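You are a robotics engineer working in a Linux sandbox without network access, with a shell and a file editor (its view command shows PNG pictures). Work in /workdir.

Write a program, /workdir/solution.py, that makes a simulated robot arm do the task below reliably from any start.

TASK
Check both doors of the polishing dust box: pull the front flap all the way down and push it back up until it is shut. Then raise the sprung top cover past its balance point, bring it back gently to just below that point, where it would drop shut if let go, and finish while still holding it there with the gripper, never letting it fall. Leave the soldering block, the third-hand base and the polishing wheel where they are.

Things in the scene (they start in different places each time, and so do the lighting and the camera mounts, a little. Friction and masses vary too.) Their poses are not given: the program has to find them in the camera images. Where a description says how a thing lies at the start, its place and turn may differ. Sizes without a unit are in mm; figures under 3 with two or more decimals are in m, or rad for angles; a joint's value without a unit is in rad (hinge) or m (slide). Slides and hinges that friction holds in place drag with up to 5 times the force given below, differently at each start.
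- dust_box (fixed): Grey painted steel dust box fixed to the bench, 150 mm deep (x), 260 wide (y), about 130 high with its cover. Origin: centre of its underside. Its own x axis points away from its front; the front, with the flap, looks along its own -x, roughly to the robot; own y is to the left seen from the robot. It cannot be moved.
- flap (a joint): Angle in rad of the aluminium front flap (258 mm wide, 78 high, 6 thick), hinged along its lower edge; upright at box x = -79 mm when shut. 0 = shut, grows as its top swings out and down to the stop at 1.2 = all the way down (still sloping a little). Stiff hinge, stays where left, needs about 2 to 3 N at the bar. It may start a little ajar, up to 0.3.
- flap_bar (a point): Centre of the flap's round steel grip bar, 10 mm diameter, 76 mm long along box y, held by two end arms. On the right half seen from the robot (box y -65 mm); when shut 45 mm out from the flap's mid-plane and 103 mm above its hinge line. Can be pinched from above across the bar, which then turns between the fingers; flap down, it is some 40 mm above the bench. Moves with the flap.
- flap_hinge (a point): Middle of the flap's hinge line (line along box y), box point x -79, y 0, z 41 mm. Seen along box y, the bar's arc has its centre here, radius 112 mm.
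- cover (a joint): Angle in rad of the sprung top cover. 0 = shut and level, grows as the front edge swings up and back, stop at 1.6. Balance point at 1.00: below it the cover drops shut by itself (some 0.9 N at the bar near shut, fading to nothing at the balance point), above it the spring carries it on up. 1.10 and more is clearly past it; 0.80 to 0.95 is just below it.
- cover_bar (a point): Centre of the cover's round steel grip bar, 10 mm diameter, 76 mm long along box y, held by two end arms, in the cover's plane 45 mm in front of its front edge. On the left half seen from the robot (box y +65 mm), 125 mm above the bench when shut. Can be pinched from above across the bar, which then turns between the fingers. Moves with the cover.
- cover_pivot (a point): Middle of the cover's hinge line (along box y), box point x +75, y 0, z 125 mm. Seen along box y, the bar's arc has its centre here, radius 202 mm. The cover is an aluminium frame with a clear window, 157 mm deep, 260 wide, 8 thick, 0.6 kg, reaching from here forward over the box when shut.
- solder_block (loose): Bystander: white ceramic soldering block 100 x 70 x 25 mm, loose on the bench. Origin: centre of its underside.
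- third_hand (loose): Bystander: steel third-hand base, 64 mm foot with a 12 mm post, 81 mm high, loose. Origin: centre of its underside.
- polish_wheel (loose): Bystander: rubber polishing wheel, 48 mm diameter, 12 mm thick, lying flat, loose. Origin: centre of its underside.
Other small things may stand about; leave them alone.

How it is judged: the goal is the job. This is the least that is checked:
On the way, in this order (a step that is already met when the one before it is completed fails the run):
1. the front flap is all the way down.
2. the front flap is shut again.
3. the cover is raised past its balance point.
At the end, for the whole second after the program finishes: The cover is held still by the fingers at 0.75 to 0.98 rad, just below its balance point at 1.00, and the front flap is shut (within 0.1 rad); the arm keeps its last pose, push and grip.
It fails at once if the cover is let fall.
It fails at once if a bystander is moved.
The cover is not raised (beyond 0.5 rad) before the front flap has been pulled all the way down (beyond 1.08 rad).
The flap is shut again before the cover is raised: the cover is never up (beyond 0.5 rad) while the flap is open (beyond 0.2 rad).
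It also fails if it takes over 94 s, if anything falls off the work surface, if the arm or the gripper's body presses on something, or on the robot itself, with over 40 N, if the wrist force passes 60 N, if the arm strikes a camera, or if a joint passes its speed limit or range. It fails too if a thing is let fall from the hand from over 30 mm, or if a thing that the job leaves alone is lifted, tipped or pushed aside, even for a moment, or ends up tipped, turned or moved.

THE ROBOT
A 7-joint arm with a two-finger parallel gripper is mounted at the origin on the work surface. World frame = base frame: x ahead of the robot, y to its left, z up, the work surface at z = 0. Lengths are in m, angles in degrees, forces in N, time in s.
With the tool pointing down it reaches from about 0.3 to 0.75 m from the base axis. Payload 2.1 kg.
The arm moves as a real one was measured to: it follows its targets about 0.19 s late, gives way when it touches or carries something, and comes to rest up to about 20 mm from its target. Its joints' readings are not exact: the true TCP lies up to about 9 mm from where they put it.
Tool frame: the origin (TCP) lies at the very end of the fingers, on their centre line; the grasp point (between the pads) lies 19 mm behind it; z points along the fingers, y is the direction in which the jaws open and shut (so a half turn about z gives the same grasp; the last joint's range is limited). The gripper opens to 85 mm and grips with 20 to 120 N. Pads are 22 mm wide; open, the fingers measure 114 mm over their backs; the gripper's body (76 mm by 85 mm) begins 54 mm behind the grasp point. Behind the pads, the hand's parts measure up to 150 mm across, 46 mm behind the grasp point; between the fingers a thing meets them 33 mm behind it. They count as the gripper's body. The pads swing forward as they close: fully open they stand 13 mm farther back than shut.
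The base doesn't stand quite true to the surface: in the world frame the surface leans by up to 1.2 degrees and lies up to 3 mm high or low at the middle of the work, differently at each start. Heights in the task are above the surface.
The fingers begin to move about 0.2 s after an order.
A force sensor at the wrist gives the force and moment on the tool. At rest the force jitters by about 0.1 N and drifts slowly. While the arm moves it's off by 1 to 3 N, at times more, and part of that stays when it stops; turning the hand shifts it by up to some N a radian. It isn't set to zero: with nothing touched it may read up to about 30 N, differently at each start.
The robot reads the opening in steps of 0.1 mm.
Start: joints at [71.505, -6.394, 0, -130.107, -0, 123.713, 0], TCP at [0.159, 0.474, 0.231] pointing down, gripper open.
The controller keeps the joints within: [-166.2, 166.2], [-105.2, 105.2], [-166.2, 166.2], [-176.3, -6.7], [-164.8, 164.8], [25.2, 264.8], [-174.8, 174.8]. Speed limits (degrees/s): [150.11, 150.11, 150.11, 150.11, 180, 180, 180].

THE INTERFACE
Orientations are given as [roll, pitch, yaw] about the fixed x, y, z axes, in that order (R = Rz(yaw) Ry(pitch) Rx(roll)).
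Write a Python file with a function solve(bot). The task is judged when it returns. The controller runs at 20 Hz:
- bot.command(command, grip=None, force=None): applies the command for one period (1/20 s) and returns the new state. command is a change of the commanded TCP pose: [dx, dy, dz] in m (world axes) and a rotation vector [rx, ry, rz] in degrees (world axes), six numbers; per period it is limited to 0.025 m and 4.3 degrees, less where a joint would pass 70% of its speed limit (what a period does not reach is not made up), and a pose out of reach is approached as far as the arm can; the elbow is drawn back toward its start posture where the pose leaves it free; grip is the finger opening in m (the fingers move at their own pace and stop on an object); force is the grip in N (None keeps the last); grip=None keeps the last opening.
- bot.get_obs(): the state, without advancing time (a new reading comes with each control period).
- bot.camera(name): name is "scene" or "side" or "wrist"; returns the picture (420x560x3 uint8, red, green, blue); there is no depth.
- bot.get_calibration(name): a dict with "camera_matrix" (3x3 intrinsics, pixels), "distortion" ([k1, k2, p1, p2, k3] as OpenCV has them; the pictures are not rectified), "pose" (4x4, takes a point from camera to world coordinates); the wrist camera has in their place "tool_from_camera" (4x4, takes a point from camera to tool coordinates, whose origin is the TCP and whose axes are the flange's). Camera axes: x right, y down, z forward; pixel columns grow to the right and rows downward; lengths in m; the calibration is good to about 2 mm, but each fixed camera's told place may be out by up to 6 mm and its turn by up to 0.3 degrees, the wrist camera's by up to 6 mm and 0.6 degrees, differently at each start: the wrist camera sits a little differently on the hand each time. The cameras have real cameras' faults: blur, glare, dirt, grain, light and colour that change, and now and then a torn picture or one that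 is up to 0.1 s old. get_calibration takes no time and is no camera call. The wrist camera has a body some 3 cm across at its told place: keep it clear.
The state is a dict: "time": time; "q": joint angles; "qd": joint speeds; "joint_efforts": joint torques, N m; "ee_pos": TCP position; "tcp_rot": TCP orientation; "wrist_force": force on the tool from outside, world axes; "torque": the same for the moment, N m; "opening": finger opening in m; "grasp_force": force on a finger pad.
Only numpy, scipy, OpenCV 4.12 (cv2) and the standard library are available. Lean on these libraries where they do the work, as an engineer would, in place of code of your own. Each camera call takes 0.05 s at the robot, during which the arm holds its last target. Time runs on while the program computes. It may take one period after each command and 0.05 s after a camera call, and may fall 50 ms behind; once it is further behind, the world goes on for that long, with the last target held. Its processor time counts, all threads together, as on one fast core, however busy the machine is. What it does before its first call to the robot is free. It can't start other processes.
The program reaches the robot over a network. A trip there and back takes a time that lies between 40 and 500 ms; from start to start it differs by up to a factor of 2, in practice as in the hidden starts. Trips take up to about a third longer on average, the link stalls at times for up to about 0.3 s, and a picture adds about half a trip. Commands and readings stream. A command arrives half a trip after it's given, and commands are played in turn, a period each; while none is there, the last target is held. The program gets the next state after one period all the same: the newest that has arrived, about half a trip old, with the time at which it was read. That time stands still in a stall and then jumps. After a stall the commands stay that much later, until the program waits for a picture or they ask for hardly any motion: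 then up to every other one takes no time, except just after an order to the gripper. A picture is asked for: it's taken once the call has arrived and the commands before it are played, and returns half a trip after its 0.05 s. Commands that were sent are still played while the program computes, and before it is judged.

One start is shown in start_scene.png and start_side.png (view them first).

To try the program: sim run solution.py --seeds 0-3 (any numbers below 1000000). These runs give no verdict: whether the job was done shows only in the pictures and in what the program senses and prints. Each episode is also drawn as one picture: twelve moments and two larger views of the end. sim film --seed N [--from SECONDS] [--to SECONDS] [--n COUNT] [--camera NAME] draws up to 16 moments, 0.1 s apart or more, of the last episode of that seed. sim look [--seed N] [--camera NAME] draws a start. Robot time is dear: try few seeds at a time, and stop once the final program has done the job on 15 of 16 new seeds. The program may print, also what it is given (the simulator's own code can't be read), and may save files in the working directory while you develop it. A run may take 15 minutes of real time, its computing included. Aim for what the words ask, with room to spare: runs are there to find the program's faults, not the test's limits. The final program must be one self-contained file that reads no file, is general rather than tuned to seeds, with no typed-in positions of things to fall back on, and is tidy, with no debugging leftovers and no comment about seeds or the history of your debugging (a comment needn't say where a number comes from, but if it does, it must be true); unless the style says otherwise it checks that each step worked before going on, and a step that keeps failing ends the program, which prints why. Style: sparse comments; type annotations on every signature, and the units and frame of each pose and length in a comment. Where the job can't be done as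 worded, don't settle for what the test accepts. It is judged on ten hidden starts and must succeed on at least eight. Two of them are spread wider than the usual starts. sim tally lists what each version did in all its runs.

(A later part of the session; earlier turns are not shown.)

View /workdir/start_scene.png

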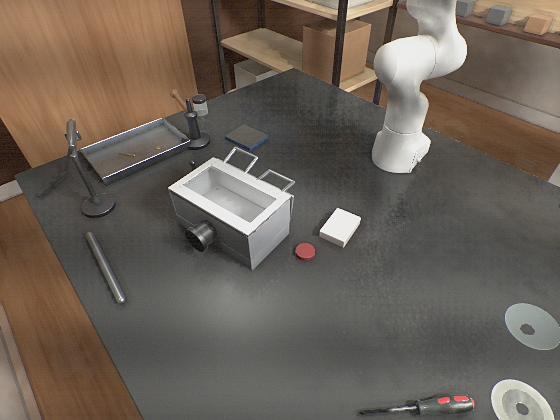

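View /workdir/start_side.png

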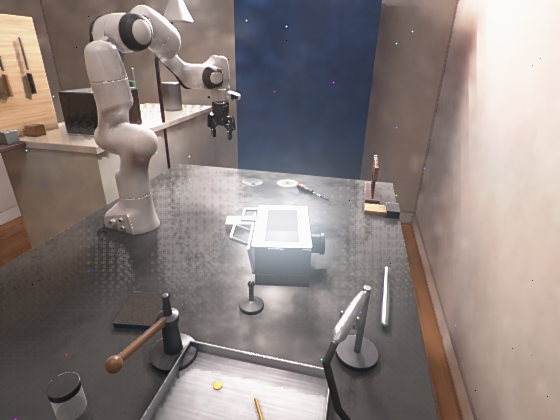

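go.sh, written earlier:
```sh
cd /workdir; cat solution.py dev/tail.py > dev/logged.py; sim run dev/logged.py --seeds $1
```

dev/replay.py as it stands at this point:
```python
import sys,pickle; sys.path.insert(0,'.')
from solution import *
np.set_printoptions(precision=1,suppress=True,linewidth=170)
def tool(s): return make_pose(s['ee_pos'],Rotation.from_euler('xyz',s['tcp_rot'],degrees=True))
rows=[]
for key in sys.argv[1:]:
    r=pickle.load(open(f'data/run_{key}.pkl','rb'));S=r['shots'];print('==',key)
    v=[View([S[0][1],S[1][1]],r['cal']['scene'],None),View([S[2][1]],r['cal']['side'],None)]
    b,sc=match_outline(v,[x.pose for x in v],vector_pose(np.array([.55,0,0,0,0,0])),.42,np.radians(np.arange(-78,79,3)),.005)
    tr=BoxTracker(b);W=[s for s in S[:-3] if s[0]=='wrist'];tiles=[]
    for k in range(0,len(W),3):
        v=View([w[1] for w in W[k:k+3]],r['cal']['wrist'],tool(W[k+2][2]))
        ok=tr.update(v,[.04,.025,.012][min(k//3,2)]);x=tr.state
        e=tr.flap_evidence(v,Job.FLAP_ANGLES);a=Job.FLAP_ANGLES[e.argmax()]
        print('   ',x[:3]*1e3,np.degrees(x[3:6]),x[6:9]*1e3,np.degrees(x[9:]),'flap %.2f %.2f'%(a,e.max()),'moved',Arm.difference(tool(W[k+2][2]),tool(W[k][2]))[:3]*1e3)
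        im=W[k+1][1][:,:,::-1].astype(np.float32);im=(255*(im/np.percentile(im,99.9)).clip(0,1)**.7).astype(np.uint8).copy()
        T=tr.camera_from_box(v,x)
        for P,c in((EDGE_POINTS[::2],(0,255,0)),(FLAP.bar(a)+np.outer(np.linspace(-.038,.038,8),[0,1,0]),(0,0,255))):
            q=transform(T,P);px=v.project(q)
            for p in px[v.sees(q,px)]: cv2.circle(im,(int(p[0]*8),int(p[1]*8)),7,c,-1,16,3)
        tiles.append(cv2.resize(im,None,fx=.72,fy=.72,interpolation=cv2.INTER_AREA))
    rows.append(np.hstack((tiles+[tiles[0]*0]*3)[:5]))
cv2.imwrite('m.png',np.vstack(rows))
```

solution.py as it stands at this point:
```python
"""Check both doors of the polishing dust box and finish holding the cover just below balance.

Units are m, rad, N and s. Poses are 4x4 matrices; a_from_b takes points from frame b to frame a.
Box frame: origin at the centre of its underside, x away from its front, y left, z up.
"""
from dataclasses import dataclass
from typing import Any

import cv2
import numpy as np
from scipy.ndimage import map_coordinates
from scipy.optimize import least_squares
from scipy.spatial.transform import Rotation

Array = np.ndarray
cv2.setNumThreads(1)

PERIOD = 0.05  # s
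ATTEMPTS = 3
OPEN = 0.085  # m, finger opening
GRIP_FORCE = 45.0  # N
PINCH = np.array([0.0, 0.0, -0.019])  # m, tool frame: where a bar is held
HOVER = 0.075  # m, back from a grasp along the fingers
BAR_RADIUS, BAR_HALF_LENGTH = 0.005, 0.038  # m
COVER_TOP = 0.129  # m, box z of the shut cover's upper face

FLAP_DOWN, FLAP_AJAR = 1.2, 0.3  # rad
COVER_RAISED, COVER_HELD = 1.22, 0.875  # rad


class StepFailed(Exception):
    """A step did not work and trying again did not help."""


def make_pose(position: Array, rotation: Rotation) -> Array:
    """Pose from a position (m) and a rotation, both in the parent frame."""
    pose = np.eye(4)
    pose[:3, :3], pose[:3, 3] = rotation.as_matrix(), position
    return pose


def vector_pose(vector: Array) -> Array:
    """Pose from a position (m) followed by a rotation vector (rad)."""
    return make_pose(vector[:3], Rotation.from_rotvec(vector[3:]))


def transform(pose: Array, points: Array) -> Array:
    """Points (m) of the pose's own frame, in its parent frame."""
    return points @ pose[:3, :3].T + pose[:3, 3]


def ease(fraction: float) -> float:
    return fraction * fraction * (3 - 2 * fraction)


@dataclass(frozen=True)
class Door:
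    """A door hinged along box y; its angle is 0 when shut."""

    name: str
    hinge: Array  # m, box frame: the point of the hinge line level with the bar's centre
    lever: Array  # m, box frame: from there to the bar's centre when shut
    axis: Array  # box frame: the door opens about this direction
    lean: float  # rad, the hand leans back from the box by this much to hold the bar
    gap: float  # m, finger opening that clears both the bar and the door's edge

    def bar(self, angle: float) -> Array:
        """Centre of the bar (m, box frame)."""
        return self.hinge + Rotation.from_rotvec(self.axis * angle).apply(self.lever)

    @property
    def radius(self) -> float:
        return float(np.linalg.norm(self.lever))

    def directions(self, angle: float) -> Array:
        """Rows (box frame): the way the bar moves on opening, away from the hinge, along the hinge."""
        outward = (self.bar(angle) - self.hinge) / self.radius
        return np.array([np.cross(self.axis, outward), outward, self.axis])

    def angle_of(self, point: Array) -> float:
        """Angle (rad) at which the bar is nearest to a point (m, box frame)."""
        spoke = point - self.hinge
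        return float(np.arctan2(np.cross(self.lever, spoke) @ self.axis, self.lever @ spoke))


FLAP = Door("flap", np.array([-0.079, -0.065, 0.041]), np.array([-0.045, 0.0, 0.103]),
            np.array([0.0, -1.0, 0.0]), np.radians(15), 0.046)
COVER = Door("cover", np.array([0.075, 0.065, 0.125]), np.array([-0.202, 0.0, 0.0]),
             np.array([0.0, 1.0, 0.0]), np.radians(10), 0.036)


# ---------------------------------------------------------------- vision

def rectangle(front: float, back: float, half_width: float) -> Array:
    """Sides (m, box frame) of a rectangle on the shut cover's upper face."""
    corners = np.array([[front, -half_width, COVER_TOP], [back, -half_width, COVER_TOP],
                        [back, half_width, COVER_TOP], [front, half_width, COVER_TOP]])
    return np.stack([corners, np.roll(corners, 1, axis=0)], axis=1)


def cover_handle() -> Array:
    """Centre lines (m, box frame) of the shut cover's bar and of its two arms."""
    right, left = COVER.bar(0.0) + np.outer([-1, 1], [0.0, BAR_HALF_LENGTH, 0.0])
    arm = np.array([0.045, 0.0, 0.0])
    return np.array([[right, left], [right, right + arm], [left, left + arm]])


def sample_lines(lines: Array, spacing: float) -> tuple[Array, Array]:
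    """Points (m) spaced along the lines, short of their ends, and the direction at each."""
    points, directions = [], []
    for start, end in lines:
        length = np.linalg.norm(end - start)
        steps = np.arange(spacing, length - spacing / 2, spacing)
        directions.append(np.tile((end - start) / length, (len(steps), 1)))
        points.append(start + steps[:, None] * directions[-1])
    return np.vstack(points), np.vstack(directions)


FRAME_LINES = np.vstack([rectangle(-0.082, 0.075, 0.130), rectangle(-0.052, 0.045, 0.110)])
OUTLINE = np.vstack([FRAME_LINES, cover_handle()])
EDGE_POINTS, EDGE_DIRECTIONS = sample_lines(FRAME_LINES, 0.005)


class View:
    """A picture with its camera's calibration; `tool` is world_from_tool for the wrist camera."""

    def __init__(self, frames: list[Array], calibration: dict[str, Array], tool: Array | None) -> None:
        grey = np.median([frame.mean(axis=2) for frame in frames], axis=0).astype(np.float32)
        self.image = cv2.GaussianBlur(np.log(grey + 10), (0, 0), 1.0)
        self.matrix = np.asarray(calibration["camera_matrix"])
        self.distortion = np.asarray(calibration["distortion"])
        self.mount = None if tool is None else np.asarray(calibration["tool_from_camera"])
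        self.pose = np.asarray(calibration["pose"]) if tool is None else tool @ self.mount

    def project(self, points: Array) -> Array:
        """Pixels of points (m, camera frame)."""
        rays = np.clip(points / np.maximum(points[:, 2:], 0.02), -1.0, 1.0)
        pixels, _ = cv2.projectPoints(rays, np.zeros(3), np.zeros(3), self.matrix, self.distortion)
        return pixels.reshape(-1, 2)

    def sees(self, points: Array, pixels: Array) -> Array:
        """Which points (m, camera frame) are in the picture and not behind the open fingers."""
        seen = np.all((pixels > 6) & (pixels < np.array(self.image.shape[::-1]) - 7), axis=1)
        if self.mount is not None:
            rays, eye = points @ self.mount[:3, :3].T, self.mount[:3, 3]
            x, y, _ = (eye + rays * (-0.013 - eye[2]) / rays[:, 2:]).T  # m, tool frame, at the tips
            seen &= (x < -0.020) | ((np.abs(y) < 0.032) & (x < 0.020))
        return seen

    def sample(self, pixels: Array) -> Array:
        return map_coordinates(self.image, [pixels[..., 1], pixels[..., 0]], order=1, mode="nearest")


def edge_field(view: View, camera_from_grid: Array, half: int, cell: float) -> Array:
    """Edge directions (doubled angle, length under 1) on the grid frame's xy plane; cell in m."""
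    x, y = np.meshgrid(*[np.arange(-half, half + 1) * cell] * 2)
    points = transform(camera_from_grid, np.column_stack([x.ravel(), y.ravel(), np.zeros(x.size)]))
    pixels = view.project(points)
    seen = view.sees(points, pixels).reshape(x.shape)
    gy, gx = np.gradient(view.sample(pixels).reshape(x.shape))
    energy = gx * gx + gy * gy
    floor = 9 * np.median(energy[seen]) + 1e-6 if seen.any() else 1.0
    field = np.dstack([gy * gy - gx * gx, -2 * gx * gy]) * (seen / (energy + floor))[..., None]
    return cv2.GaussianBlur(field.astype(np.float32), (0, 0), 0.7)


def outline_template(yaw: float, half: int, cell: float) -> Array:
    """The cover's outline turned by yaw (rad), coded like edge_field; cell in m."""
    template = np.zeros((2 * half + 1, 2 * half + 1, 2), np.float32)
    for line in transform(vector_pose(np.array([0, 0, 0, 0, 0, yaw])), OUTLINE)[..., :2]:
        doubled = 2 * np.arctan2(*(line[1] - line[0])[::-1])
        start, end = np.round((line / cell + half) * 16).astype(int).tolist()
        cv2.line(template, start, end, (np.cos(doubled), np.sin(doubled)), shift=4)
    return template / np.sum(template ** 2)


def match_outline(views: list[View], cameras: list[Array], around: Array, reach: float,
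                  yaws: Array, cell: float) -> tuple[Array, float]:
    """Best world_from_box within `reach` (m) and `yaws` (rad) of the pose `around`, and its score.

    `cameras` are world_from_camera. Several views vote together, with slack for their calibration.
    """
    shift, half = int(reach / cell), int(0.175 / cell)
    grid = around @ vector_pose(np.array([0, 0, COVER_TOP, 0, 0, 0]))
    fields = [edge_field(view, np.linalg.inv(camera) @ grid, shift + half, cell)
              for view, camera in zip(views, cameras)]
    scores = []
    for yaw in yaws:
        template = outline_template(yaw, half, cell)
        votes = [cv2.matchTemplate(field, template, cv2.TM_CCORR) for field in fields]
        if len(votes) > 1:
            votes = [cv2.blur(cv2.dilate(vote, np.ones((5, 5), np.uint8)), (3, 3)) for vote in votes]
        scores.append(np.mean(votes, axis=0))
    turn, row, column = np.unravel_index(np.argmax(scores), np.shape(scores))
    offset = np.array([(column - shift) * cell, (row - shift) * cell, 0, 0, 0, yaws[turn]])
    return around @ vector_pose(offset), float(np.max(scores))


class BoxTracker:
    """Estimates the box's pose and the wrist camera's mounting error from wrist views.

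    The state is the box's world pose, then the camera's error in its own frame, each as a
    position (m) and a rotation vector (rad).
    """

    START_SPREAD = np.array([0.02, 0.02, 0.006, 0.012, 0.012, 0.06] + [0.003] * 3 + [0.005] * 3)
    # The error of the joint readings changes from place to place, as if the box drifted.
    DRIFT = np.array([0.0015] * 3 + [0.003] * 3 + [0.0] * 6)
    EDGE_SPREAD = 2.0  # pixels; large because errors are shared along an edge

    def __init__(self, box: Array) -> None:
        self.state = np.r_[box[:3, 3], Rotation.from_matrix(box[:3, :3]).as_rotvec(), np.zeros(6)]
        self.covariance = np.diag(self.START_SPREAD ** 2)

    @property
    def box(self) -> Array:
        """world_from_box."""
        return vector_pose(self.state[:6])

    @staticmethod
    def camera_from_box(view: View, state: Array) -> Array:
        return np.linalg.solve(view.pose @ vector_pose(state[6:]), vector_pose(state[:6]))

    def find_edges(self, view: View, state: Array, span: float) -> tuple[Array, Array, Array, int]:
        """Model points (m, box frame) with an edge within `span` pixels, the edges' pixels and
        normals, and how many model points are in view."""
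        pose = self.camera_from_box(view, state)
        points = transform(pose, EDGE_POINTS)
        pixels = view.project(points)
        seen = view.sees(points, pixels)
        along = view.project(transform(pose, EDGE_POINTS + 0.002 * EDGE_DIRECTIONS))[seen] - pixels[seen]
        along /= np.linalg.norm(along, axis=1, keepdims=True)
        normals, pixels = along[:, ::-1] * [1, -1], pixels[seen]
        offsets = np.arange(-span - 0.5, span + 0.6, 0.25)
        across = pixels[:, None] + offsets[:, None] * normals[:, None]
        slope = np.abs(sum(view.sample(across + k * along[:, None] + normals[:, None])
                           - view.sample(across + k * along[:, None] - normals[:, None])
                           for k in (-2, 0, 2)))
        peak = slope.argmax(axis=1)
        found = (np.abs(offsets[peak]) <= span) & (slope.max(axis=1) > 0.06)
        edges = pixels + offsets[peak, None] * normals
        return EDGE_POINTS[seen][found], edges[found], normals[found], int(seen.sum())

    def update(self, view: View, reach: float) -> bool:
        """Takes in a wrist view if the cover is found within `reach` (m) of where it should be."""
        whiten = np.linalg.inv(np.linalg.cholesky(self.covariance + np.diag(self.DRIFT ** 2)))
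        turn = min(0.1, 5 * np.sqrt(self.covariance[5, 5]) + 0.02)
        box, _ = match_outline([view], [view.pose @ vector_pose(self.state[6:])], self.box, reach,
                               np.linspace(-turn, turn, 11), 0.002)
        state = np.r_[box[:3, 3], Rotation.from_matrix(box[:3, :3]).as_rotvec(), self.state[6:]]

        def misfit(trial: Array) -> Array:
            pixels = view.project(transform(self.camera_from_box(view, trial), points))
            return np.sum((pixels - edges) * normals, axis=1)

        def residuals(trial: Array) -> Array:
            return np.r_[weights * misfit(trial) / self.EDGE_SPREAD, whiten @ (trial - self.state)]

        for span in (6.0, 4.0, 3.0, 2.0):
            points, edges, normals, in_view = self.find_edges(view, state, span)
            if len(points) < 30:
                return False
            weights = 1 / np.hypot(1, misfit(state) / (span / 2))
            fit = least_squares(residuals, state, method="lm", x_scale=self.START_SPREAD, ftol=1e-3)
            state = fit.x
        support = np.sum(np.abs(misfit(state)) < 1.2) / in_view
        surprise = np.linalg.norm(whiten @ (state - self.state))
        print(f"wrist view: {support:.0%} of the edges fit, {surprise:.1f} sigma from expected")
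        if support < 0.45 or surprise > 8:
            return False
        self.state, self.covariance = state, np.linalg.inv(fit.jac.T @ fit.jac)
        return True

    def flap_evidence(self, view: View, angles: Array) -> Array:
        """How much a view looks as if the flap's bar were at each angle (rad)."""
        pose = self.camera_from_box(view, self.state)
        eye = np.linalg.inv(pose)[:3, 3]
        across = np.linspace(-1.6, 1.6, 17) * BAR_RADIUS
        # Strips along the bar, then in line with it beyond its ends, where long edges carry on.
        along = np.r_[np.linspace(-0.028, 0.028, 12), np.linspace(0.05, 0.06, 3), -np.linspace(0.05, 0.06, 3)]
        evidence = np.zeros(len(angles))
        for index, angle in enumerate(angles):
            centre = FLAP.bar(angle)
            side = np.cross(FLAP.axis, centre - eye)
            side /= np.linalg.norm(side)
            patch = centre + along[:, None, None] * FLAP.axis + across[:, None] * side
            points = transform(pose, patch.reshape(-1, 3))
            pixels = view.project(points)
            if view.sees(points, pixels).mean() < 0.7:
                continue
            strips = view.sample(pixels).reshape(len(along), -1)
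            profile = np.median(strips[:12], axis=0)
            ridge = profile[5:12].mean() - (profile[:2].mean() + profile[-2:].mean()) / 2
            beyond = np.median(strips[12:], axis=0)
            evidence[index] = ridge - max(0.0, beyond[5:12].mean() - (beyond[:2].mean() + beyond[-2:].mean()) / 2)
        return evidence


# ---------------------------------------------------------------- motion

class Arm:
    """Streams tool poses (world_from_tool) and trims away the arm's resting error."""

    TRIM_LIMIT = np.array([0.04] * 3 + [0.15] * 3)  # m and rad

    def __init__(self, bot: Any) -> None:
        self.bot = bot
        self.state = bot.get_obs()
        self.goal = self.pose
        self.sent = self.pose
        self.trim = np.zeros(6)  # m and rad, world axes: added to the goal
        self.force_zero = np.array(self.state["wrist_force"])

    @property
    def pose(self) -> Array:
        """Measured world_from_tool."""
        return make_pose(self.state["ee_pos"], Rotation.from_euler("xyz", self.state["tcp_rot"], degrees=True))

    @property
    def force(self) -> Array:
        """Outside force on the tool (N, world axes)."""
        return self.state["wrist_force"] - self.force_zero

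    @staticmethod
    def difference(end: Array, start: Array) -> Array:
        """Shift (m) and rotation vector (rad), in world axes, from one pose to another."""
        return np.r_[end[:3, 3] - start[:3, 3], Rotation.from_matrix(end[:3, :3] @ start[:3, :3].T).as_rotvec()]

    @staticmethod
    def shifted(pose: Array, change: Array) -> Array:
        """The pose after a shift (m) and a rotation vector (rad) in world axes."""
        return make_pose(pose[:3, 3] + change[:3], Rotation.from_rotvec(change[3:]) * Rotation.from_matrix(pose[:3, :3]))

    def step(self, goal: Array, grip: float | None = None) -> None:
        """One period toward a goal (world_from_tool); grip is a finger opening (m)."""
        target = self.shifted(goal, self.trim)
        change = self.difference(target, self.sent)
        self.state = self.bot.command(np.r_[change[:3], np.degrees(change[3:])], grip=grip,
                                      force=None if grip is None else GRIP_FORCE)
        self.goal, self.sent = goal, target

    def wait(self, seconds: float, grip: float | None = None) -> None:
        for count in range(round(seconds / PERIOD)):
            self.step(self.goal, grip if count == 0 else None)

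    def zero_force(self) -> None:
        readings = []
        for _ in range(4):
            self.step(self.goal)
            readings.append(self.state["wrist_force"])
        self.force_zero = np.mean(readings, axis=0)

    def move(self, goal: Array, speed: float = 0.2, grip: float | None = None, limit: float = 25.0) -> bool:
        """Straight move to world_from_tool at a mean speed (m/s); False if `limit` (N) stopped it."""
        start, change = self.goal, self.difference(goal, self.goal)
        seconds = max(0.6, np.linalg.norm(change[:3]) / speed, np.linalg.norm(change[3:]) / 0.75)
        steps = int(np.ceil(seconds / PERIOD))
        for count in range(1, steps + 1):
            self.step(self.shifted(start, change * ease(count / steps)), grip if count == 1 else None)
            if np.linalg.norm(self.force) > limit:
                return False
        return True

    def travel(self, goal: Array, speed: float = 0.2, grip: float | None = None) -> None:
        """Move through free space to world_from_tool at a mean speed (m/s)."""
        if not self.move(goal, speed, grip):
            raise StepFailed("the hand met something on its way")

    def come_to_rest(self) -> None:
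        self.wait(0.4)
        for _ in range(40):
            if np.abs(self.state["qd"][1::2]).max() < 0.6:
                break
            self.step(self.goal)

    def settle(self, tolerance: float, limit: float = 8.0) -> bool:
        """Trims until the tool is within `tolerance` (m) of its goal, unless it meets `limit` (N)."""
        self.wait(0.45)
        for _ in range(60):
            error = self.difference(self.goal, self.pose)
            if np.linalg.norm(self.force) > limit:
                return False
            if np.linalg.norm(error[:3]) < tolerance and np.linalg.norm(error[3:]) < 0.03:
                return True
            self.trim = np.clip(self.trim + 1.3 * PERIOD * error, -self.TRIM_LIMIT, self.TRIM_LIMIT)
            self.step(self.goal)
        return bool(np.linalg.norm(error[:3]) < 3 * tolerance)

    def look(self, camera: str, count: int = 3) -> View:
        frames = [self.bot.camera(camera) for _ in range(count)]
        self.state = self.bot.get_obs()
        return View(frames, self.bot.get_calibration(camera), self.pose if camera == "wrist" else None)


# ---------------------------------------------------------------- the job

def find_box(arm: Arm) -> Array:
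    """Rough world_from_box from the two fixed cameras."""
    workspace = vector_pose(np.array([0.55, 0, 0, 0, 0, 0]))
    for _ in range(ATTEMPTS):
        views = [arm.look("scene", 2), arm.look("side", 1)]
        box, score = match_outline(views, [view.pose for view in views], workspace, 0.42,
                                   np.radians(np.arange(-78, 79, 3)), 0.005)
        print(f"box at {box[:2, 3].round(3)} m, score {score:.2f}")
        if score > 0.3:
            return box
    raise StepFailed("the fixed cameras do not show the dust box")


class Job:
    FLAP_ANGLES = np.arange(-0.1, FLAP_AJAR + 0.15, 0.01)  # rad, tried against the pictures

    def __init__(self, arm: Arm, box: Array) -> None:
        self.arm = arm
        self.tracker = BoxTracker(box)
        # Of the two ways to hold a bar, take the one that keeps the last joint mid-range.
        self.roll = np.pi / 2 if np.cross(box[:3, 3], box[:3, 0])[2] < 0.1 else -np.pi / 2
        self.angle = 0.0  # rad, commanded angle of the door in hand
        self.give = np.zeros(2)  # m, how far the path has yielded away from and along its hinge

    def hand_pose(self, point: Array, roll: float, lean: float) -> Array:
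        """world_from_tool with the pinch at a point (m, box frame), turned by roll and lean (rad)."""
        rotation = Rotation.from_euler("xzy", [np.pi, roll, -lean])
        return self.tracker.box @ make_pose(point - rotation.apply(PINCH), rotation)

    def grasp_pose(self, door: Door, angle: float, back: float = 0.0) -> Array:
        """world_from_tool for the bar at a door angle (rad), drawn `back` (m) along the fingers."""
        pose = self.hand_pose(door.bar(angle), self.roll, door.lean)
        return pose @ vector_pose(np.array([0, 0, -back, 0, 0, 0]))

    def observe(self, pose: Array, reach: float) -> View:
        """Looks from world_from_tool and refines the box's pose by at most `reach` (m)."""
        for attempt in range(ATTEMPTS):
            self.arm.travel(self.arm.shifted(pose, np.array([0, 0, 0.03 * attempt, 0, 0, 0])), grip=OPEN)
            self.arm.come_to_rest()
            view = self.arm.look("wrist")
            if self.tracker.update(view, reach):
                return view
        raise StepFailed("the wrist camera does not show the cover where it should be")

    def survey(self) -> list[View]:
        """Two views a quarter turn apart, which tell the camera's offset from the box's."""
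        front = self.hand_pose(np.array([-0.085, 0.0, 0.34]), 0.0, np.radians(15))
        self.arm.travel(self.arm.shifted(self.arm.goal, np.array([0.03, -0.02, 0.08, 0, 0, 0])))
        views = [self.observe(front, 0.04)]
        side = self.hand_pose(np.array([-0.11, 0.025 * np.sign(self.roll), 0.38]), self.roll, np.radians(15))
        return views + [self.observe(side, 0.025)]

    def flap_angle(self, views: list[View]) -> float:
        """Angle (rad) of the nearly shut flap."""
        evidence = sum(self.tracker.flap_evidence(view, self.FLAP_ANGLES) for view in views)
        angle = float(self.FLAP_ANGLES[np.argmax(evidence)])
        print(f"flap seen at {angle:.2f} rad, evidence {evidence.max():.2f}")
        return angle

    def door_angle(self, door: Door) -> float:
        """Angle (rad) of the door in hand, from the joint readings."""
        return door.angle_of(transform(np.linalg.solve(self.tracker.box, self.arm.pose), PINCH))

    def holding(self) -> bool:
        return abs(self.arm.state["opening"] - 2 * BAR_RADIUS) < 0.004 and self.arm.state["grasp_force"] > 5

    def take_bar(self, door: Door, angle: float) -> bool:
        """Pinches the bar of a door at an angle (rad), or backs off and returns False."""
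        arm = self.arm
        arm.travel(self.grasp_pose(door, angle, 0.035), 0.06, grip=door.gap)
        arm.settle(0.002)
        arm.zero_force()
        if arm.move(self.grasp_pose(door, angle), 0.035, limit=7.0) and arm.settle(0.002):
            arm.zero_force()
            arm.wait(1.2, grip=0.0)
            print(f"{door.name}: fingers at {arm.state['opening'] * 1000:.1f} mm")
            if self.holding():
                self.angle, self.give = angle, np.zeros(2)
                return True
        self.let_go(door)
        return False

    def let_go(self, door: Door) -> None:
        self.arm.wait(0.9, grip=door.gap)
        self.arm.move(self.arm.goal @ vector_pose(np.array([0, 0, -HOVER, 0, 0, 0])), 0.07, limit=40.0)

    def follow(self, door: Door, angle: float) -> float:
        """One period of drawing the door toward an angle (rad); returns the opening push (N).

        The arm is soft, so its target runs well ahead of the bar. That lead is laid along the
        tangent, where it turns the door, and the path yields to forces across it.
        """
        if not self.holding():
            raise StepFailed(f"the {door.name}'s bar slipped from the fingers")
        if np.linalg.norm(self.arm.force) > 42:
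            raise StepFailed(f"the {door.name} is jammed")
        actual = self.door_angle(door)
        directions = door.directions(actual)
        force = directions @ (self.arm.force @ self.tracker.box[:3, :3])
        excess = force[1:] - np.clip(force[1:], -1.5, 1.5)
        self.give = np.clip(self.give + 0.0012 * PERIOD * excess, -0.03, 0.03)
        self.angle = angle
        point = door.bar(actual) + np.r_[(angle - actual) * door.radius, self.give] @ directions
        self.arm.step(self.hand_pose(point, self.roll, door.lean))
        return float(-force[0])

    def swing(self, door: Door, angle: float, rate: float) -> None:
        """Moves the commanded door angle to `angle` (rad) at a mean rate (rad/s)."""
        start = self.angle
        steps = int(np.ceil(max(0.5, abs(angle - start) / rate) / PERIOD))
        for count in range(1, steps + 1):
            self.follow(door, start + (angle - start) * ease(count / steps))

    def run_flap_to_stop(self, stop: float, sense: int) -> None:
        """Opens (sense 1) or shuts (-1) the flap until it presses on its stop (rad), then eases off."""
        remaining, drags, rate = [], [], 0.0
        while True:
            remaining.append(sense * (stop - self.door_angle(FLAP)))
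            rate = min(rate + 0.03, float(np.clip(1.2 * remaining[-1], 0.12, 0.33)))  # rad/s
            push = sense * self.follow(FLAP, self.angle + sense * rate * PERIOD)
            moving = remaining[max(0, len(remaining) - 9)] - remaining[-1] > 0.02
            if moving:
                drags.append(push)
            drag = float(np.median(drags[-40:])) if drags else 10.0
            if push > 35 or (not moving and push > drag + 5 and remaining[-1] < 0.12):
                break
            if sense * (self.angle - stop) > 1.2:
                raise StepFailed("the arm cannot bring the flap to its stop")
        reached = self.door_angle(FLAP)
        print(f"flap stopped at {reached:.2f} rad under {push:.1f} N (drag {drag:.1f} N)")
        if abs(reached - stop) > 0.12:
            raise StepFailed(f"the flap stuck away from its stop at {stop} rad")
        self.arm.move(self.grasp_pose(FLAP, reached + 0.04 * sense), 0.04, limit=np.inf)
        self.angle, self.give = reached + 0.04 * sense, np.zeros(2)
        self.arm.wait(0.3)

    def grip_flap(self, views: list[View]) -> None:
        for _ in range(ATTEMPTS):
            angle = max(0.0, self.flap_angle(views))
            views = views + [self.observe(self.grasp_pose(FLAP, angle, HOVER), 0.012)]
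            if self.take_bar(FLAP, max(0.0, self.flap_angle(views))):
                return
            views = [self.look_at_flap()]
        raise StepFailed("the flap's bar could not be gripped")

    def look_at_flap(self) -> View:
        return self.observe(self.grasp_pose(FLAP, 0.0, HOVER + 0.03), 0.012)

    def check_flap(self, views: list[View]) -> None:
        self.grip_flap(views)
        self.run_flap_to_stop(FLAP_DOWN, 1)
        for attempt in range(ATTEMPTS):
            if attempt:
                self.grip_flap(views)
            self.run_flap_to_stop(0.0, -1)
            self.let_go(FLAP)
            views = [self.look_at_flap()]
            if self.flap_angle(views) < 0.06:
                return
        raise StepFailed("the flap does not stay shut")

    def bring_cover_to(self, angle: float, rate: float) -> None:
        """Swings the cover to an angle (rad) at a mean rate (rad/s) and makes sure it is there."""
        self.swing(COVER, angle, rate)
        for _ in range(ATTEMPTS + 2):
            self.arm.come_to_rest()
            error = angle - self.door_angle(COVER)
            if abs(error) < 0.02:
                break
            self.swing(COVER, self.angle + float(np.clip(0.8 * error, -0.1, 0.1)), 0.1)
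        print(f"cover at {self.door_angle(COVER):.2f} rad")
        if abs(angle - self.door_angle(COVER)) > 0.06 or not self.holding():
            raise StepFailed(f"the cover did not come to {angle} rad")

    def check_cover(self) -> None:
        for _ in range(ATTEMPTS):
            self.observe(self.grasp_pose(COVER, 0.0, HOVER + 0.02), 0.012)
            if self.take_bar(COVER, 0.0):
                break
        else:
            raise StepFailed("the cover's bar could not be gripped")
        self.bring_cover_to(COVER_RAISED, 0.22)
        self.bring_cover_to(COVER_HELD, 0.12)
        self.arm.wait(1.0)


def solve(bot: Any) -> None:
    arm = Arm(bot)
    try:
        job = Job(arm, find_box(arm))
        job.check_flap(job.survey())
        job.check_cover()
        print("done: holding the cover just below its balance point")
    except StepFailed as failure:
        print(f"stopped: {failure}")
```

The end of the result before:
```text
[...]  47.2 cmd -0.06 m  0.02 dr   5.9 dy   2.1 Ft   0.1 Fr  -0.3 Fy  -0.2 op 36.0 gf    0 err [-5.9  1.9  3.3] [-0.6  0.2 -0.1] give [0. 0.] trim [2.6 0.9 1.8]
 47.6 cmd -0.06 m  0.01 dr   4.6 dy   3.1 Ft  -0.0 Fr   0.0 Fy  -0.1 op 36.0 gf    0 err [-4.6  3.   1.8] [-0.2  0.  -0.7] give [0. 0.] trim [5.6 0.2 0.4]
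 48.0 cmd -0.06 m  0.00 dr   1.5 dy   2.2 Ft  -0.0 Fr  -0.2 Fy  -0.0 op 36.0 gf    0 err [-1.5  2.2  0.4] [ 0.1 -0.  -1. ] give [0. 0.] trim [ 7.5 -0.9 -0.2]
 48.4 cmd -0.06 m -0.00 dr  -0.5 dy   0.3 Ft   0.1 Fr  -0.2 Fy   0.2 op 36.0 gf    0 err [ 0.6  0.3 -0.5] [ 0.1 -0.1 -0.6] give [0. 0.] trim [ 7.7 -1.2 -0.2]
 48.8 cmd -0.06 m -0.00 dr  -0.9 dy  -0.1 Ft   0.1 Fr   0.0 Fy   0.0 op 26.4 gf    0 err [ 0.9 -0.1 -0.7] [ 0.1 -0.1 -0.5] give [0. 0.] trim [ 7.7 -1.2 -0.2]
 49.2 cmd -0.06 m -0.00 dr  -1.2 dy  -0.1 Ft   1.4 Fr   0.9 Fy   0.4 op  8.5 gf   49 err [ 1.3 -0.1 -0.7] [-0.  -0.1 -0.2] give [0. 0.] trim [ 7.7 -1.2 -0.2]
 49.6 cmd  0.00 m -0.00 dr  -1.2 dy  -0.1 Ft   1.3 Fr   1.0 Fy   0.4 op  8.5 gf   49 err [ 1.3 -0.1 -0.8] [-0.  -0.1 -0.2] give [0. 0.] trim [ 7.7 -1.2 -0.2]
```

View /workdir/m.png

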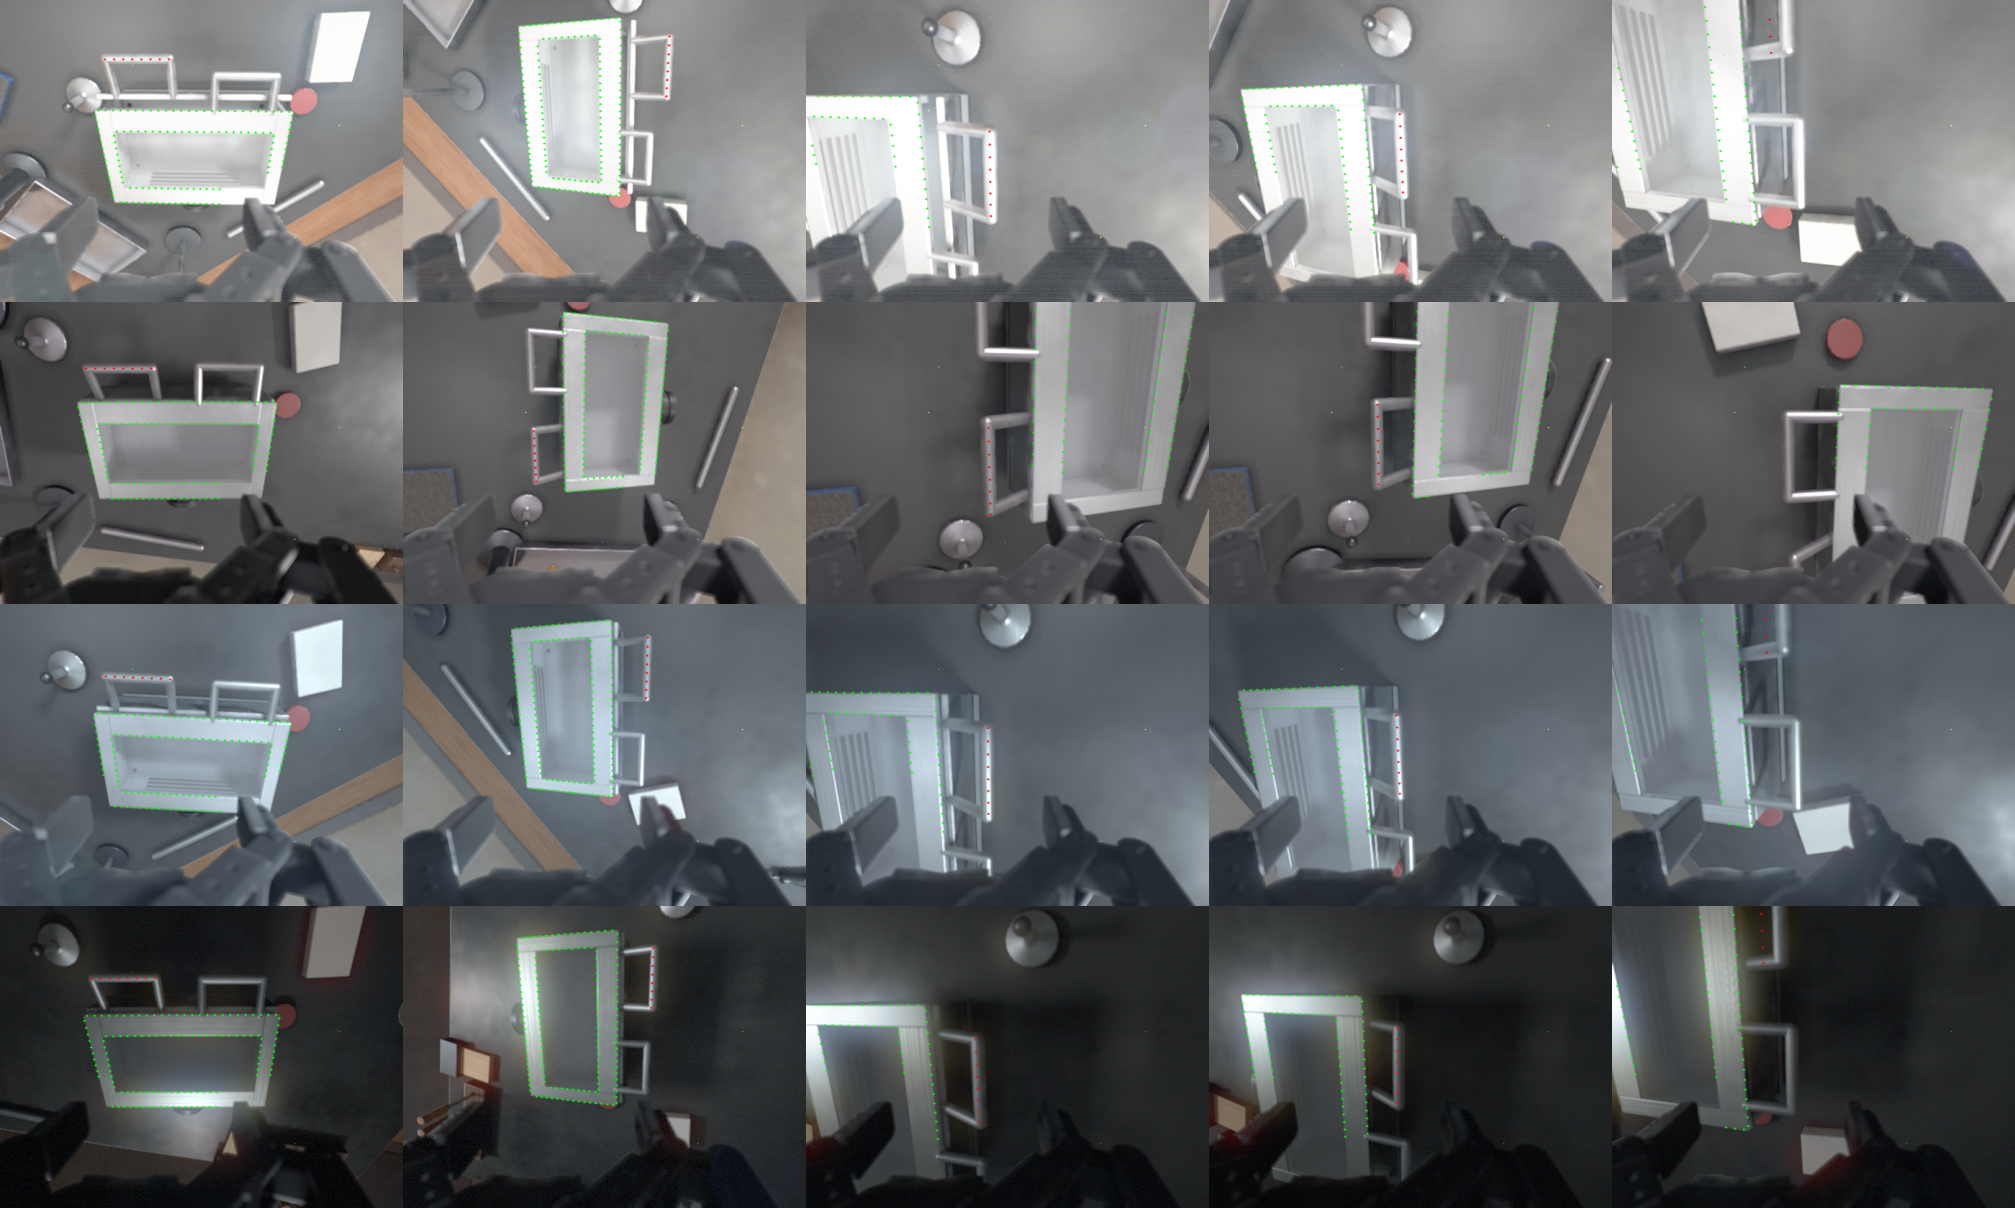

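```bash
cd /workdir; python3 - <<'EOF'
s=open('solution.py').read()
def rep(a,b):
    global s
    assert s.count(a)==1,a
    s=s.replace(a,b)
def between(a,b,new):
    global s
    i=s.index(a);j=s.index(b,i);s=s[:i]+new+s[j:]
rep("HOVER = 0.075  # m, back from a grasp along the fingers","HOVER = 0.06  # m, back from a grasp along the fingers")
rep("FLAP_DOWN, FLAP_AJAR = 1.2, 0.3  # rad\n","FLAP_DOWN = 1.2  # rad\nFLAP_ANGLES = np.arange(-0.1, 0.45, 0.01)  # rad, tried against pictures of the nearly shut flap\n")
between("    def flap_evidence(","# ---------------------------------------------------------------- motion",'''    def flap_evidence(self, view: View) -> Array:
        """How much a view looks as if the flap's bar were at each of FLAP_ANGLES."""
        pose = self.camera_from_box(view, self.state)
        eye = np.linalg.inv(pose)[:3, 3]
        across = np.linspace(-1.6, 1.6, 17) * BAR_RADIUS
        # Offsets (m) along the hinge: on the bar, then beyond its ends, where only long edges go on.
        along = np.r_[np.linspace(-0.028, 0.028, 12), -0.06, -0.055, -0.05, 0.05, 0.055, 0.06]
        evidence = np.zeros(len(FLAP_ANGLES))
        for index, angle in enumerate(FLAP_ANGLES):
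            centre = FLAP.bar(angle)
            side = np.cross(FLAP.axis, centre - eye)
            patch = centre + along[:, None, None] * FLAP.axis + np.outer(across, side / np.linalg.norm(side))
            points = transform(pose, patch.reshape(-1, 3))
            pixels = view.project(points)
            if view.sees(points, pixels).mean() > 0.7:
                strips = view.sample(pixels).reshape(len(along), -1)
                evidence[index] = ridge(strips[:12]) - ridge(strips[12:])
        return evidence


''')
rep("class BoxTracker:",'''def ridge(strips: Array) -> float:
    """How far the middle of picture strips is brighter, or darker, than both their ends."""
    profile = np.median(strips, axis=0)
    steps = profile[5:-5].mean() - np.array([profile[:2].mean(), profile[-2:].mean()])
    return float(max(0.0, steps.min(), -0.5 * steps.max()))


class BoxTracker:''')
between("    def move(self","    def come_to_rest(",'''    @staticmethod
    def path(start: Array, end: Array, seconds: float) -> Iterator[Array]:
        """One world_from_tool per period along a straight line."""
        change, steps = Arm.difference(end, start), int(np.ceil(seconds / PERIOD))
        for count in range(1, steps + 1):
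            yield Arm.shifted(start, change * ease(count / steps))

    def glide(self, goal: Array, seconds: float) -> None:
        """Moves to world_from_tool whatever the force; only for moves that relieve a contact."""
        for pose in self.path(self.goal, goal, seconds):
            self.step(pose)

    def travel(self, goal: Array, speed: float = 0.2, grip: float | None = None) -> None:
        """Moves through free space to world_from_tool at a mean speed (m/s); grip in m."""
        change = self.difference(goal, self.goal)
        seconds = max(0.6, np.linalg.norm(change[:3]) / speed, np.linalg.norm(change[3:]) / 0.75)
        self.wait(PERIOD, grip)
        for pose in self.path(self.goal, goal, seconds):
            self.step(pose)
            if np.linalg.norm(self.force) > 25:
                raise StepFailed("the hand met something on its way")

    def correct(self, error: Array) -> None:
        """Adds a little of a pose error (m and rad, world axes) to the trim."""
        self.trim = np.clip(self.trim + 1.4 * PERIOD * error, -self.TRIM_LIMIT, self.TRIM_LIMIT)

    def approach(self, goal: Array) -> bool:
        """Advances along the fingers to world_from_tool; False if it touches or falls short."""
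        self.zero_force()
        along = np.r_[goal[:3, 2], 0, 0, 0]
        for pose in self.path(self.goal, goal, 2.4):
            self.step(pose)
            error = self.difference(pose, self.pose)
            self.correct(error - (error @ along) * along)
            if np.linalg.norm(self.force) > 7:
                return False
        self.wait(0.3)
        for _ in range(60):
            error = self.difference(goal, self.pose)
            if np.linalg.norm(self.force) > 7:
                return False
            if np.linalg.norm(error[:3]) < 0.002:
                break
            self.correct(error)
            self.step(goal)
        return bool(np.linalg.norm(error[:3]) < 0.006)

''')
between("    def settle(","    def look(","")
rep("from dataclasses import","from collections.abc import Iterator\nfrom dataclasses import")
between("    FLAP_ANGLES = np.arange(-0.1, FLAP_AJAR","    def __init__",'''    """The steps of the task, in the box's frame."""

''')
between("    def observe(","    def door_angle(",'''    def observe(self, pose: Array, reach: float) -> Array:
        """Looks from world_from_tool and refines the box's pose; returns the flap evidence.

        The cover is searched for within `reach` (m) of where it should be.
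        """
        for attempt in range(ATTEMPTS):
            aside = attempt * np.array([-0.015, 0, 0.03, 0, 0, 0])
            self.arm.travel(self.arm.shifted(pose, aside), grip=OPEN)
            self.arm.come_to_rest()
            view = self.arm.look("wrist")
            if self.tracker.update(view, reach):
                return self.tracker.flap_evidence(view)
        raise StepFailed("the wrist camera does not show the cover where it should be")

    def survey(self) -> Array:
        """Two views a quarter turn apart, which tell the camera's offset from the box's."""
        self.arm.travel(self.arm.shifted(self.arm.goal, np.array([0.03, -0.02, 0.08, 0, 0, 0])))
        front = self.observe(self.hand_pose(np.array([-0.085, 0.0, 0.34]), 0.0, FLAP.lean), 0.04)
        above = np.array([-0.11, 0.025 * np.sign(self.roll), 0.38])
        return front + self.observe(self.hand_pose(above, self.roll, FLAP.lean), 0.025)

    def look_closely(self, door: Door) -> Array:
        """Observes from above a door's bar, with the fingers out of the way of its end of the box."""
        point = np.array([-0.15, door.hinge[1] + 0.045 * np.sign(self.roll), 0.235])
        return self.observe(self.hand_pose(point, self.roll, door.lean), 0.014)

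    @staticmethod
    def flap_angle(evidence: Array) -> float:
        """Angle (rad) of the nearly shut flap."""
        if evidence.max() < 0.03:
            raise StepFailed("the wrist camera does not show the flap's bar")
        angle = float(FLAP_ANGLES[np.argmax(evidence)])
        print(f"flap seen at {angle:.2f} rad, evidence {evidence.max():.2f}")
        return max(0.0, angle)

    def pinch_point(self) -> Array:
        """Where the fingers hold a bar (m, box frame), from the joint readings."""
        return transform(np.linalg.solve(self.tracker.box, self.arm.pose), PINCH)

''')
rep("door.angle_of(transform(np.linalg.solve(self.tracker.box, self.arm.pose), PINCH))","door.angle_of(self.pinch_point())")
between("        arm.travel(self.grasp_pose(door, angle, 0.035)","            arm.zero_force()\n            arm.wait(1.2",'''        arm.travel(self.grasp_pose(door, angle, HOVER), 0.08, grip=door.gap)
        arm.wait(0.3)
        if arm.approach(self.grasp_pose(door, angle)):
''')
rep("self.arm.move(self.arm.goal @ vector_pose(np.array([0, 0, -HOVER, 0, 0, 0])), 0.07, limit=40.0)","self.arm.glide(self.arm.goal @ vector_pose(np.array([0, 0, -HOVER, 0, 0, 0])), 0.9)")
between("    def run_flap_to_stop(","    def bring_cover_to(",'''    def ease_off(self, door: Door, lead: float) -> None:
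        """Brings the arm's target back to where the hand is, but for a lead (rad) along the arc."""
        point, actual = self.pinch_point(), self.door_angle(door)
        directions = door.directions(actual)
        self.angle, self.give = actual + lead, directions[1:] @ (point - door.bar(actual))
        self.arm.glide(self.hand_pose(point + lead * door.radius * directions[0], self.roll, door.lean), 0.45)
        self.arm.wait(0.5)

    def run_flap_to_stop(self, stop: float, sense: int) -> None:
        """Opens (sense 1) or shuts (-1) the flap until it presses on its stop (rad), then eases off."""
        remaining, drags, rate = [], [], 0.0
        while True:
            remaining.append(sense * (stop - self.door_angle(FLAP)))
            rate = min(rate + 0.03, float(np.clip(0.7 * remaining[-1], 0.1, 0.33)))  # rad/s
            push = sense * self.follow(FLAP, self.angle + sense * rate * PERIOD)
            moving = remaining[max(0, len(remaining) - 9)] - remaining[-1] > 0.015
            if moving:
                drags.append(push)
            drag = float(np.median(drags[-40:])) if drags else 10.0
            at_stop = remaining[-1] < (0.04 if moving else 0.12) and push > drag + (7 if moving else 5)
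            if at_stop or push > 35:
                break
            if sense * (self.angle - stop) > 1.2:
                raise StepFailed("the arm cannot bring the flap to its stop")
        reached = self.door_angle(FLAP)
        print(f"flap stopped at {reached:.2f} rad under {push:.1f} N (drag {drag:.1f} N)")
        self.ease_off(FLAP, 0.04 * sense)
        if abs(reached - stop) > 0.12:
            raise StepFailed(f"the flap stuck away from its stop at {stop} rad")

    def grip_flap(self, evidence: Array) -> None:
        for _ in range(ATTEMPTS):
            if self.take_bar(FLAP, self.flap_angle(evidence)):
                return
            evidence = self.look_closely(FLAP)
        raise StepFailed("the flap's bar could not be gripped")

    def check_flap(self) -> None:
        self.grip_flap(self.survey() + self.look_closely(FLAP))
        self.run_flap_to_stop(FLAP_DOWN, 1)
        for _ in range(ATTEMPTS):
            self.run_flap_to_stop(0.0, -1)
            self.let_go(FLAP)
            evidence = self.look_closely(FLAP)
            if self.flap_angle(evidence) < 0.065:
                return
            self.grip_flap(evidence)
        raise StepFailed("the flap does not stay shut")

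''')
rep("self.observe(self.grasp_pose(COVER, 0.0, HOVER + 0.02), 0.012)","self.look_closely(COVER)")
rep("job.check_flap(job.survey())","job.check_flap()")
open('solution.py','w').write(s)
p=open('dev/replay.py').read().replace("tr.flap_evidence(v,Job.FLAP_ANGLES)","tr.flap_evidence(v)").replace("Job.FLAP","FLAP").replace("'moved',Arm.difference(tool(W[k+2][2]),tool(W[k][2]))[:3]*1e3","'2nd %.2f'%e[abs(FLAP_ANGLES-a)>.06].max()")
open('dev/replay.py','w').write(p)
EOF
cat > dev/truth.py <<'EOF'
# independent check with the fixed cameras: final cover angle, and whether anything else changed
import sys,pickle,io,contextlib; sys.path.insert(0,'.')
from solution import *
for key in sys.argv[1:]:
    r=pickle.load(open(f'data/run_{key}.pkl','rb'));S=r['shots']
    v=[View([S[0][1],S[1][1]],r['cal']['scene'],None),View([S[2][1]],r['cal']['side'],None)]
    b,sc=match_outline(v,[x.pose for x in v],vector_pose(np.array([.55,0,0,0,0,0])),.42,np.radians(np.arange(-78,79,3)),.005)
    out=[]
    for v0,n,im in zip(v,('scene','side'),(S[-3][1],S[-2][1])):
        tr=BoxTracker(b)
        with contextlib.redirect_stdout(io.StringIO()): ok=tr.update(v0,.03)
        v1=View([im],r['cal'][n],None);T=tr.camera_from_box(v0,tr.state);A=np.arange(.5,1.3,.005);sc=[]
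        for a in A:
            R=Rotation.from_rotvec([0,a,0]);h=np.array([.075,0,.125]);P=R.apply(EDGE_POINTS-h)+h
            p=v1.project(transform(T,P));d=v1.project(transform(T,P+.002*R.apply(EDGE_DIRECTIONS)))-p
            nn=d[:,::-1]*[1,-1]/np.linalg.norm(d,axis=1,keepdims=True)
            sc.append(np.sqrt(np.abs(v1.sample(p+nn)-v1.sample(p-nn))).mean())
        out.append(f'{n} {A[np.argmax(sc)]:.3f}'+('' if ok else ' (no fit)'))
    print(key,out,[e[1] for e in r['ev'] if 'cover at' in e[1]])
EOF
python3 dev/truth.py 87877 88258 86421 89325; python3 dev/replay.py 87877 88258 86421 89325 | grep flap;  sh dev/go.sh 2,5,8,12
```

```text
87877 ['scene 1.055', 'side 0.895'] ['cover at 1.21 rad', 'cover at 0.88 rad']
88258 ['scene 0.825', 'side 0.830'] ['cover at 1.21 rad', 'cover at 0.89 rad']
86421 ['scene 0.890', 'side 0.830'] ['cover at 1.22 rad', 'cover at 0.88 rad']
89325 ['scene 0.865', 'side 0.875'] ['cover at 1.21 rad', 'cover at 0.89 rad']
    [ 610.1 -196.5    5.2] [ -0.3  -0.8 -44.1] [-0.  -0.8  0.9] [0.2 0.  0. ] flap 0.24 0.55 2nd 0.07
    [ 609.5 -195.9    5.7] [ -0.5  -1.1 -44.2] [-0.7 -2.5  0.5] [0.1 0.1 0. ] flap 0.23 0.63 2nd 0.02
    [ 608.9 -190.6    2.3] [ -0.5  -1.3 -44.6] [-1.3 -3.8 -0.1] [-0.1  0.2  0.6] flap 0.24 0.64 2nd 0.18
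    [ 609.8 -191.7    2.7] [ -0.3  -1.2 -44.6] [-1.2 -3.7 -0.3] [-0.1  0.1  0.6] flap -0.00 0.47 2nd 0.04
    [ 611.1 -190.3    4.1] [ -0.3  -0.6 -44.6] [-0.8 -3.7 -0. ] [-0.1  0.1  0.7] flap -0.10 0.00 2nd 0.00
    [ 562.5 -188.     1.1] [-0.1 -1.2 11.3] [ 0.2 -0.1  0.3] [0.2 0.1 0. ] flap 0.02 0.75 2nd 0.04
    [ 562.  -188.2    0.2] [-0.4 -1.  11. ] [-0.   0.1  0.2] [0.3 0.1 0.1] flap 0.02 0.59 2nd 0.00
    [ 563.  -188.1   -0.3] [-0.5 -1.  11. ] [-0.4  0.3  0.3] [0.3 0.2 0.1] flap 0.01 0.73 2nd 0.03
    [ 562.  -184.8   -0.9] [-0.5 -1.  11. ] [-0.3  0.6  0.5] [0.4 0.2 0.1] flap -0.01 0.76 2nd 0.04
    [ 564.  -183.7    0.9] [-0.3 -0.9 10.8] [-0.2  0.9  1.4] [0.4 0.1 0.3] flap -0.10 0.00 2nd 0.00
    [667.5 -39.1   6.2] [ -0.3  -1.1 -40.6] [ 0.  -1.   1.1] [ 0.3 -0.  -0. ] flap 0.08 0.55 2nd 0.10
    [669.5 -38.8   6.5] [ -0.1  -1.1 -40.6] [1.1 0.2 1.4] [ 0.3  0.  -0. ] flap 0.08 0.57 2nd 0.01
    [668.5 -34.4   2.5] [  0.2  -1.2 -40.8] [ 0.6 -0.8  1. ] [0.1 0.1 0.4] flap 0.10 0.44 2nd 0.01
    [669.8 -34.8   2.1] [  0.4  -1.1 -40.7] [ 0.6 -0.6  0.9] [0.1 0.1 0.4] flap 0.01 0.59 2nd 0.01
    [671.3 -33.6   4.1] [  0.5  -0.7 -40.8] [ 0.9 -0.7  1.3] [0.1 0.  0.5] flap -0.10 0.00 2nd 0.00
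    [597.5 162.7   1.7] [-0.2  0.  13.4] [ 0.2 -0.3  0.3] [0. 0. 0.] flap 0.08 1.01 2nd 0.00
    [595.1 165.5   1.2] [-0.4  0.  13.2] [ 2.4 -1.6 -0.2] [0.1 0.2 0. ] flap 0.09 1.02 2nd 0.00
    [592.1 169.7  -0.6] [-0.3  0.  12.9] [ 2.8 -3.  -0.7] [-0.2  0.1  0.4] flap 0.08 1.11 2nd 0.04
    [592.9 169.7  -1.3] [-0.2  0.3 13. ] [ 2.8 -2.8 -0.8] [-0.1  0.1  0.4] flap -0.00 1.11 2nd 0.10
    [593.  171.4   0.9] [-0.2  0.6 12.9] [ 3.1 -3.  -0.4] [-0.1  0.   0.6] flap -0.10 0.00 2nd 0.00
seed 2: ran (58.48 s, 0.82 s of it while the program computed)
  peaks (forces smoothed over 0.04 s; joint_speed as a share of its limit): {'wrist_N': 25.09, 'joint_speed': 0.35}
  printed:
      1.1 box at [ 0.625 -0.005] m, score 0.44
      6.2 wrist view: 96% of the edges fit, 1.5 sigma from expected
      9.8 wrist view: 96% of the edges fit, 1.1 sigma from expected
     12.3 wrist view: 98% of the edges fit, 3.3 sigma from expected
     12.3 flap seen at 0.17 rad, evidence 1.33
     18.2 flap: fingers at 8.7 mm
     22.9 flap stopped at 1.21 rad under 29.7 N (drag 11.4 N)
     30.6 flap stopped at -0.01 rad under 16.9 N (drag 11.8 N)
     35.6 wrist view: 99% of the edges fit, 1.5 sigma from expected
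     35.6 flap seen at -0.00 rad, evidence 0.31
     38.1 wrist view: 95% of the edges fit, 1.9 sigma from expected
     44.6 cover: fingers at 8.7 mm
     50.7 cover at 1.21 rad
     55.1 cover at 0.88 rad
     56.1 done: holding the cover just below its balance point
    key 89466
seed 5: ran (58.45 s, 0.96 s of it while the program computed)
  peaks (forces smoothed over 0.04 s; joint_speed as a share of its limit): {'wrist_N': 33.27, 'joint_speed': 0.7}
  printed:
      1.1 box at [0.59  0.045] m, score 0.45
      5.8 wrist view: 88% of the edges fit, 1.1 sigma from expected
      9.2 wrist view: 95% of the edges fit, 1.7 sigma from expected
     11.4 wrist view: 90% of the edges fit, 3.2 sigma from expected
     11.4 flap seen at 0.01 rad, evidence 3.22
     17.9 flap: fingers at 8.6 mm
     23.0 flap stopped at 1.17 rad under 30.2 N (drag 8.4 N)
     31.1 flap stopped at -0.02 rad under 14.3 N (drag 9.3 N)
     36.0 wrist view: 86% of the edges fit, 0.9 sigma from expected
     36.0 flap seen at -0.01 rad, evidence 1.23
     38.3 wrist view: 98% of the edges fit, 1.2 sigma from expected
     44.9 cover: fingers at 8.6 mm
     50.9 cover at 1.21 rad
     55.5 cover at 0.89 rad
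     56.5 done: holding the cover just below its balance point
    key 88522
seed 8: ran (56.69 s, 0.88 s of it while the program computed)
  peaks (forces smoothed over 0.04 s; joint_speed as a share of its limit): {'wrist_N': 26.02, 'joint_speed': 0.34}
  printed:
      1.0 box at [0.605 0.035] m, score 0.48
      5.9 wrist view: 95% of the edges fit, 1.4 sigma from expected
      9.2 wrist view: 95% of the edges fit, 0.7 sigma from expected
     11.7 wrist view: 98% of the edges fit, 3.1 sigma from expected
     11.7 flap seen at 0.26 rad, evidence 1.95
     17.2 flap: fingers at 8.7 mm
     22.0 flap stopped at 1.22 rad under 17.3 N (drag 10.0 N)
     29.7 flap stopped at 0.00 rad under 15.9 N (drag 10.8 N)
     34.3 wrist view: 93% of the edges fit, 1.5 sigma from expected
     34.3 flap seen at 0.01 rad, evidence 0.66
     36.2 wrist view: 97% of the edges fit, 1.9 sigma from expected
     42.1 cover: fingers at 8.6 mm
     49.1 cover at 1.22 rad
     53.6 cover at 0.89 rad
     54.6 done: holding the cover just below its balance point
    key 91534
seed 12: ran (62.46 s, 0.92 s of it while the program computed)
  peaks (forces smoothed over 0.04 s; joint_speed as a share of its limit): {'wrist_N': 27.69, 'joint_speed': 0.71}
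  printed:
      1.1 box at [0.55 0.18] m, score 0.60
      5.4 wrist view: 71% of the edges fit, 1.9 sigma from expected
      8.9 wrist view: 84% of the edges fit, 2.0 sigma from expected
     10.9 wrist view: 94% of the edges fit, 3.1 sigma from expected
     10.9 flap seen at 0.10 rad, evidence 3.88
     16.9 flap: fingers at 8.5 mm
     23.2 flap stopped at 1.21 rad under 13.6 N (drag 5.5 N)
     31.2 flap stopped at -0.00 rad under 11.4 N (drag 6.3 N)
     36.7 wrist view: 85% of the edges fit, 2.1 sigma from expected
     36.7 flap seen at 0.01 rad, evidence 1.48
     38.7 wrist view: 93% of the edges fit, 1.2 sigma from expected
     45.4 cover: fingers at 8.6 mm
     54.5 cover at 1.20 rad
     59.3 cover at 0.88 rad
     60.3 done: holding the cover just below its balance point
    key 87475
seed 2 drawn, picture: /workdir/pics/film_23_2.png
seed 5 drawn, picture: /workdir/pics/film_23_5.png
seed 8 drawn, picture: /workdir/pics/film_23_8.png
seed 12 drawn, picture: /workdir/pics/film_23_12.png
4 run
```

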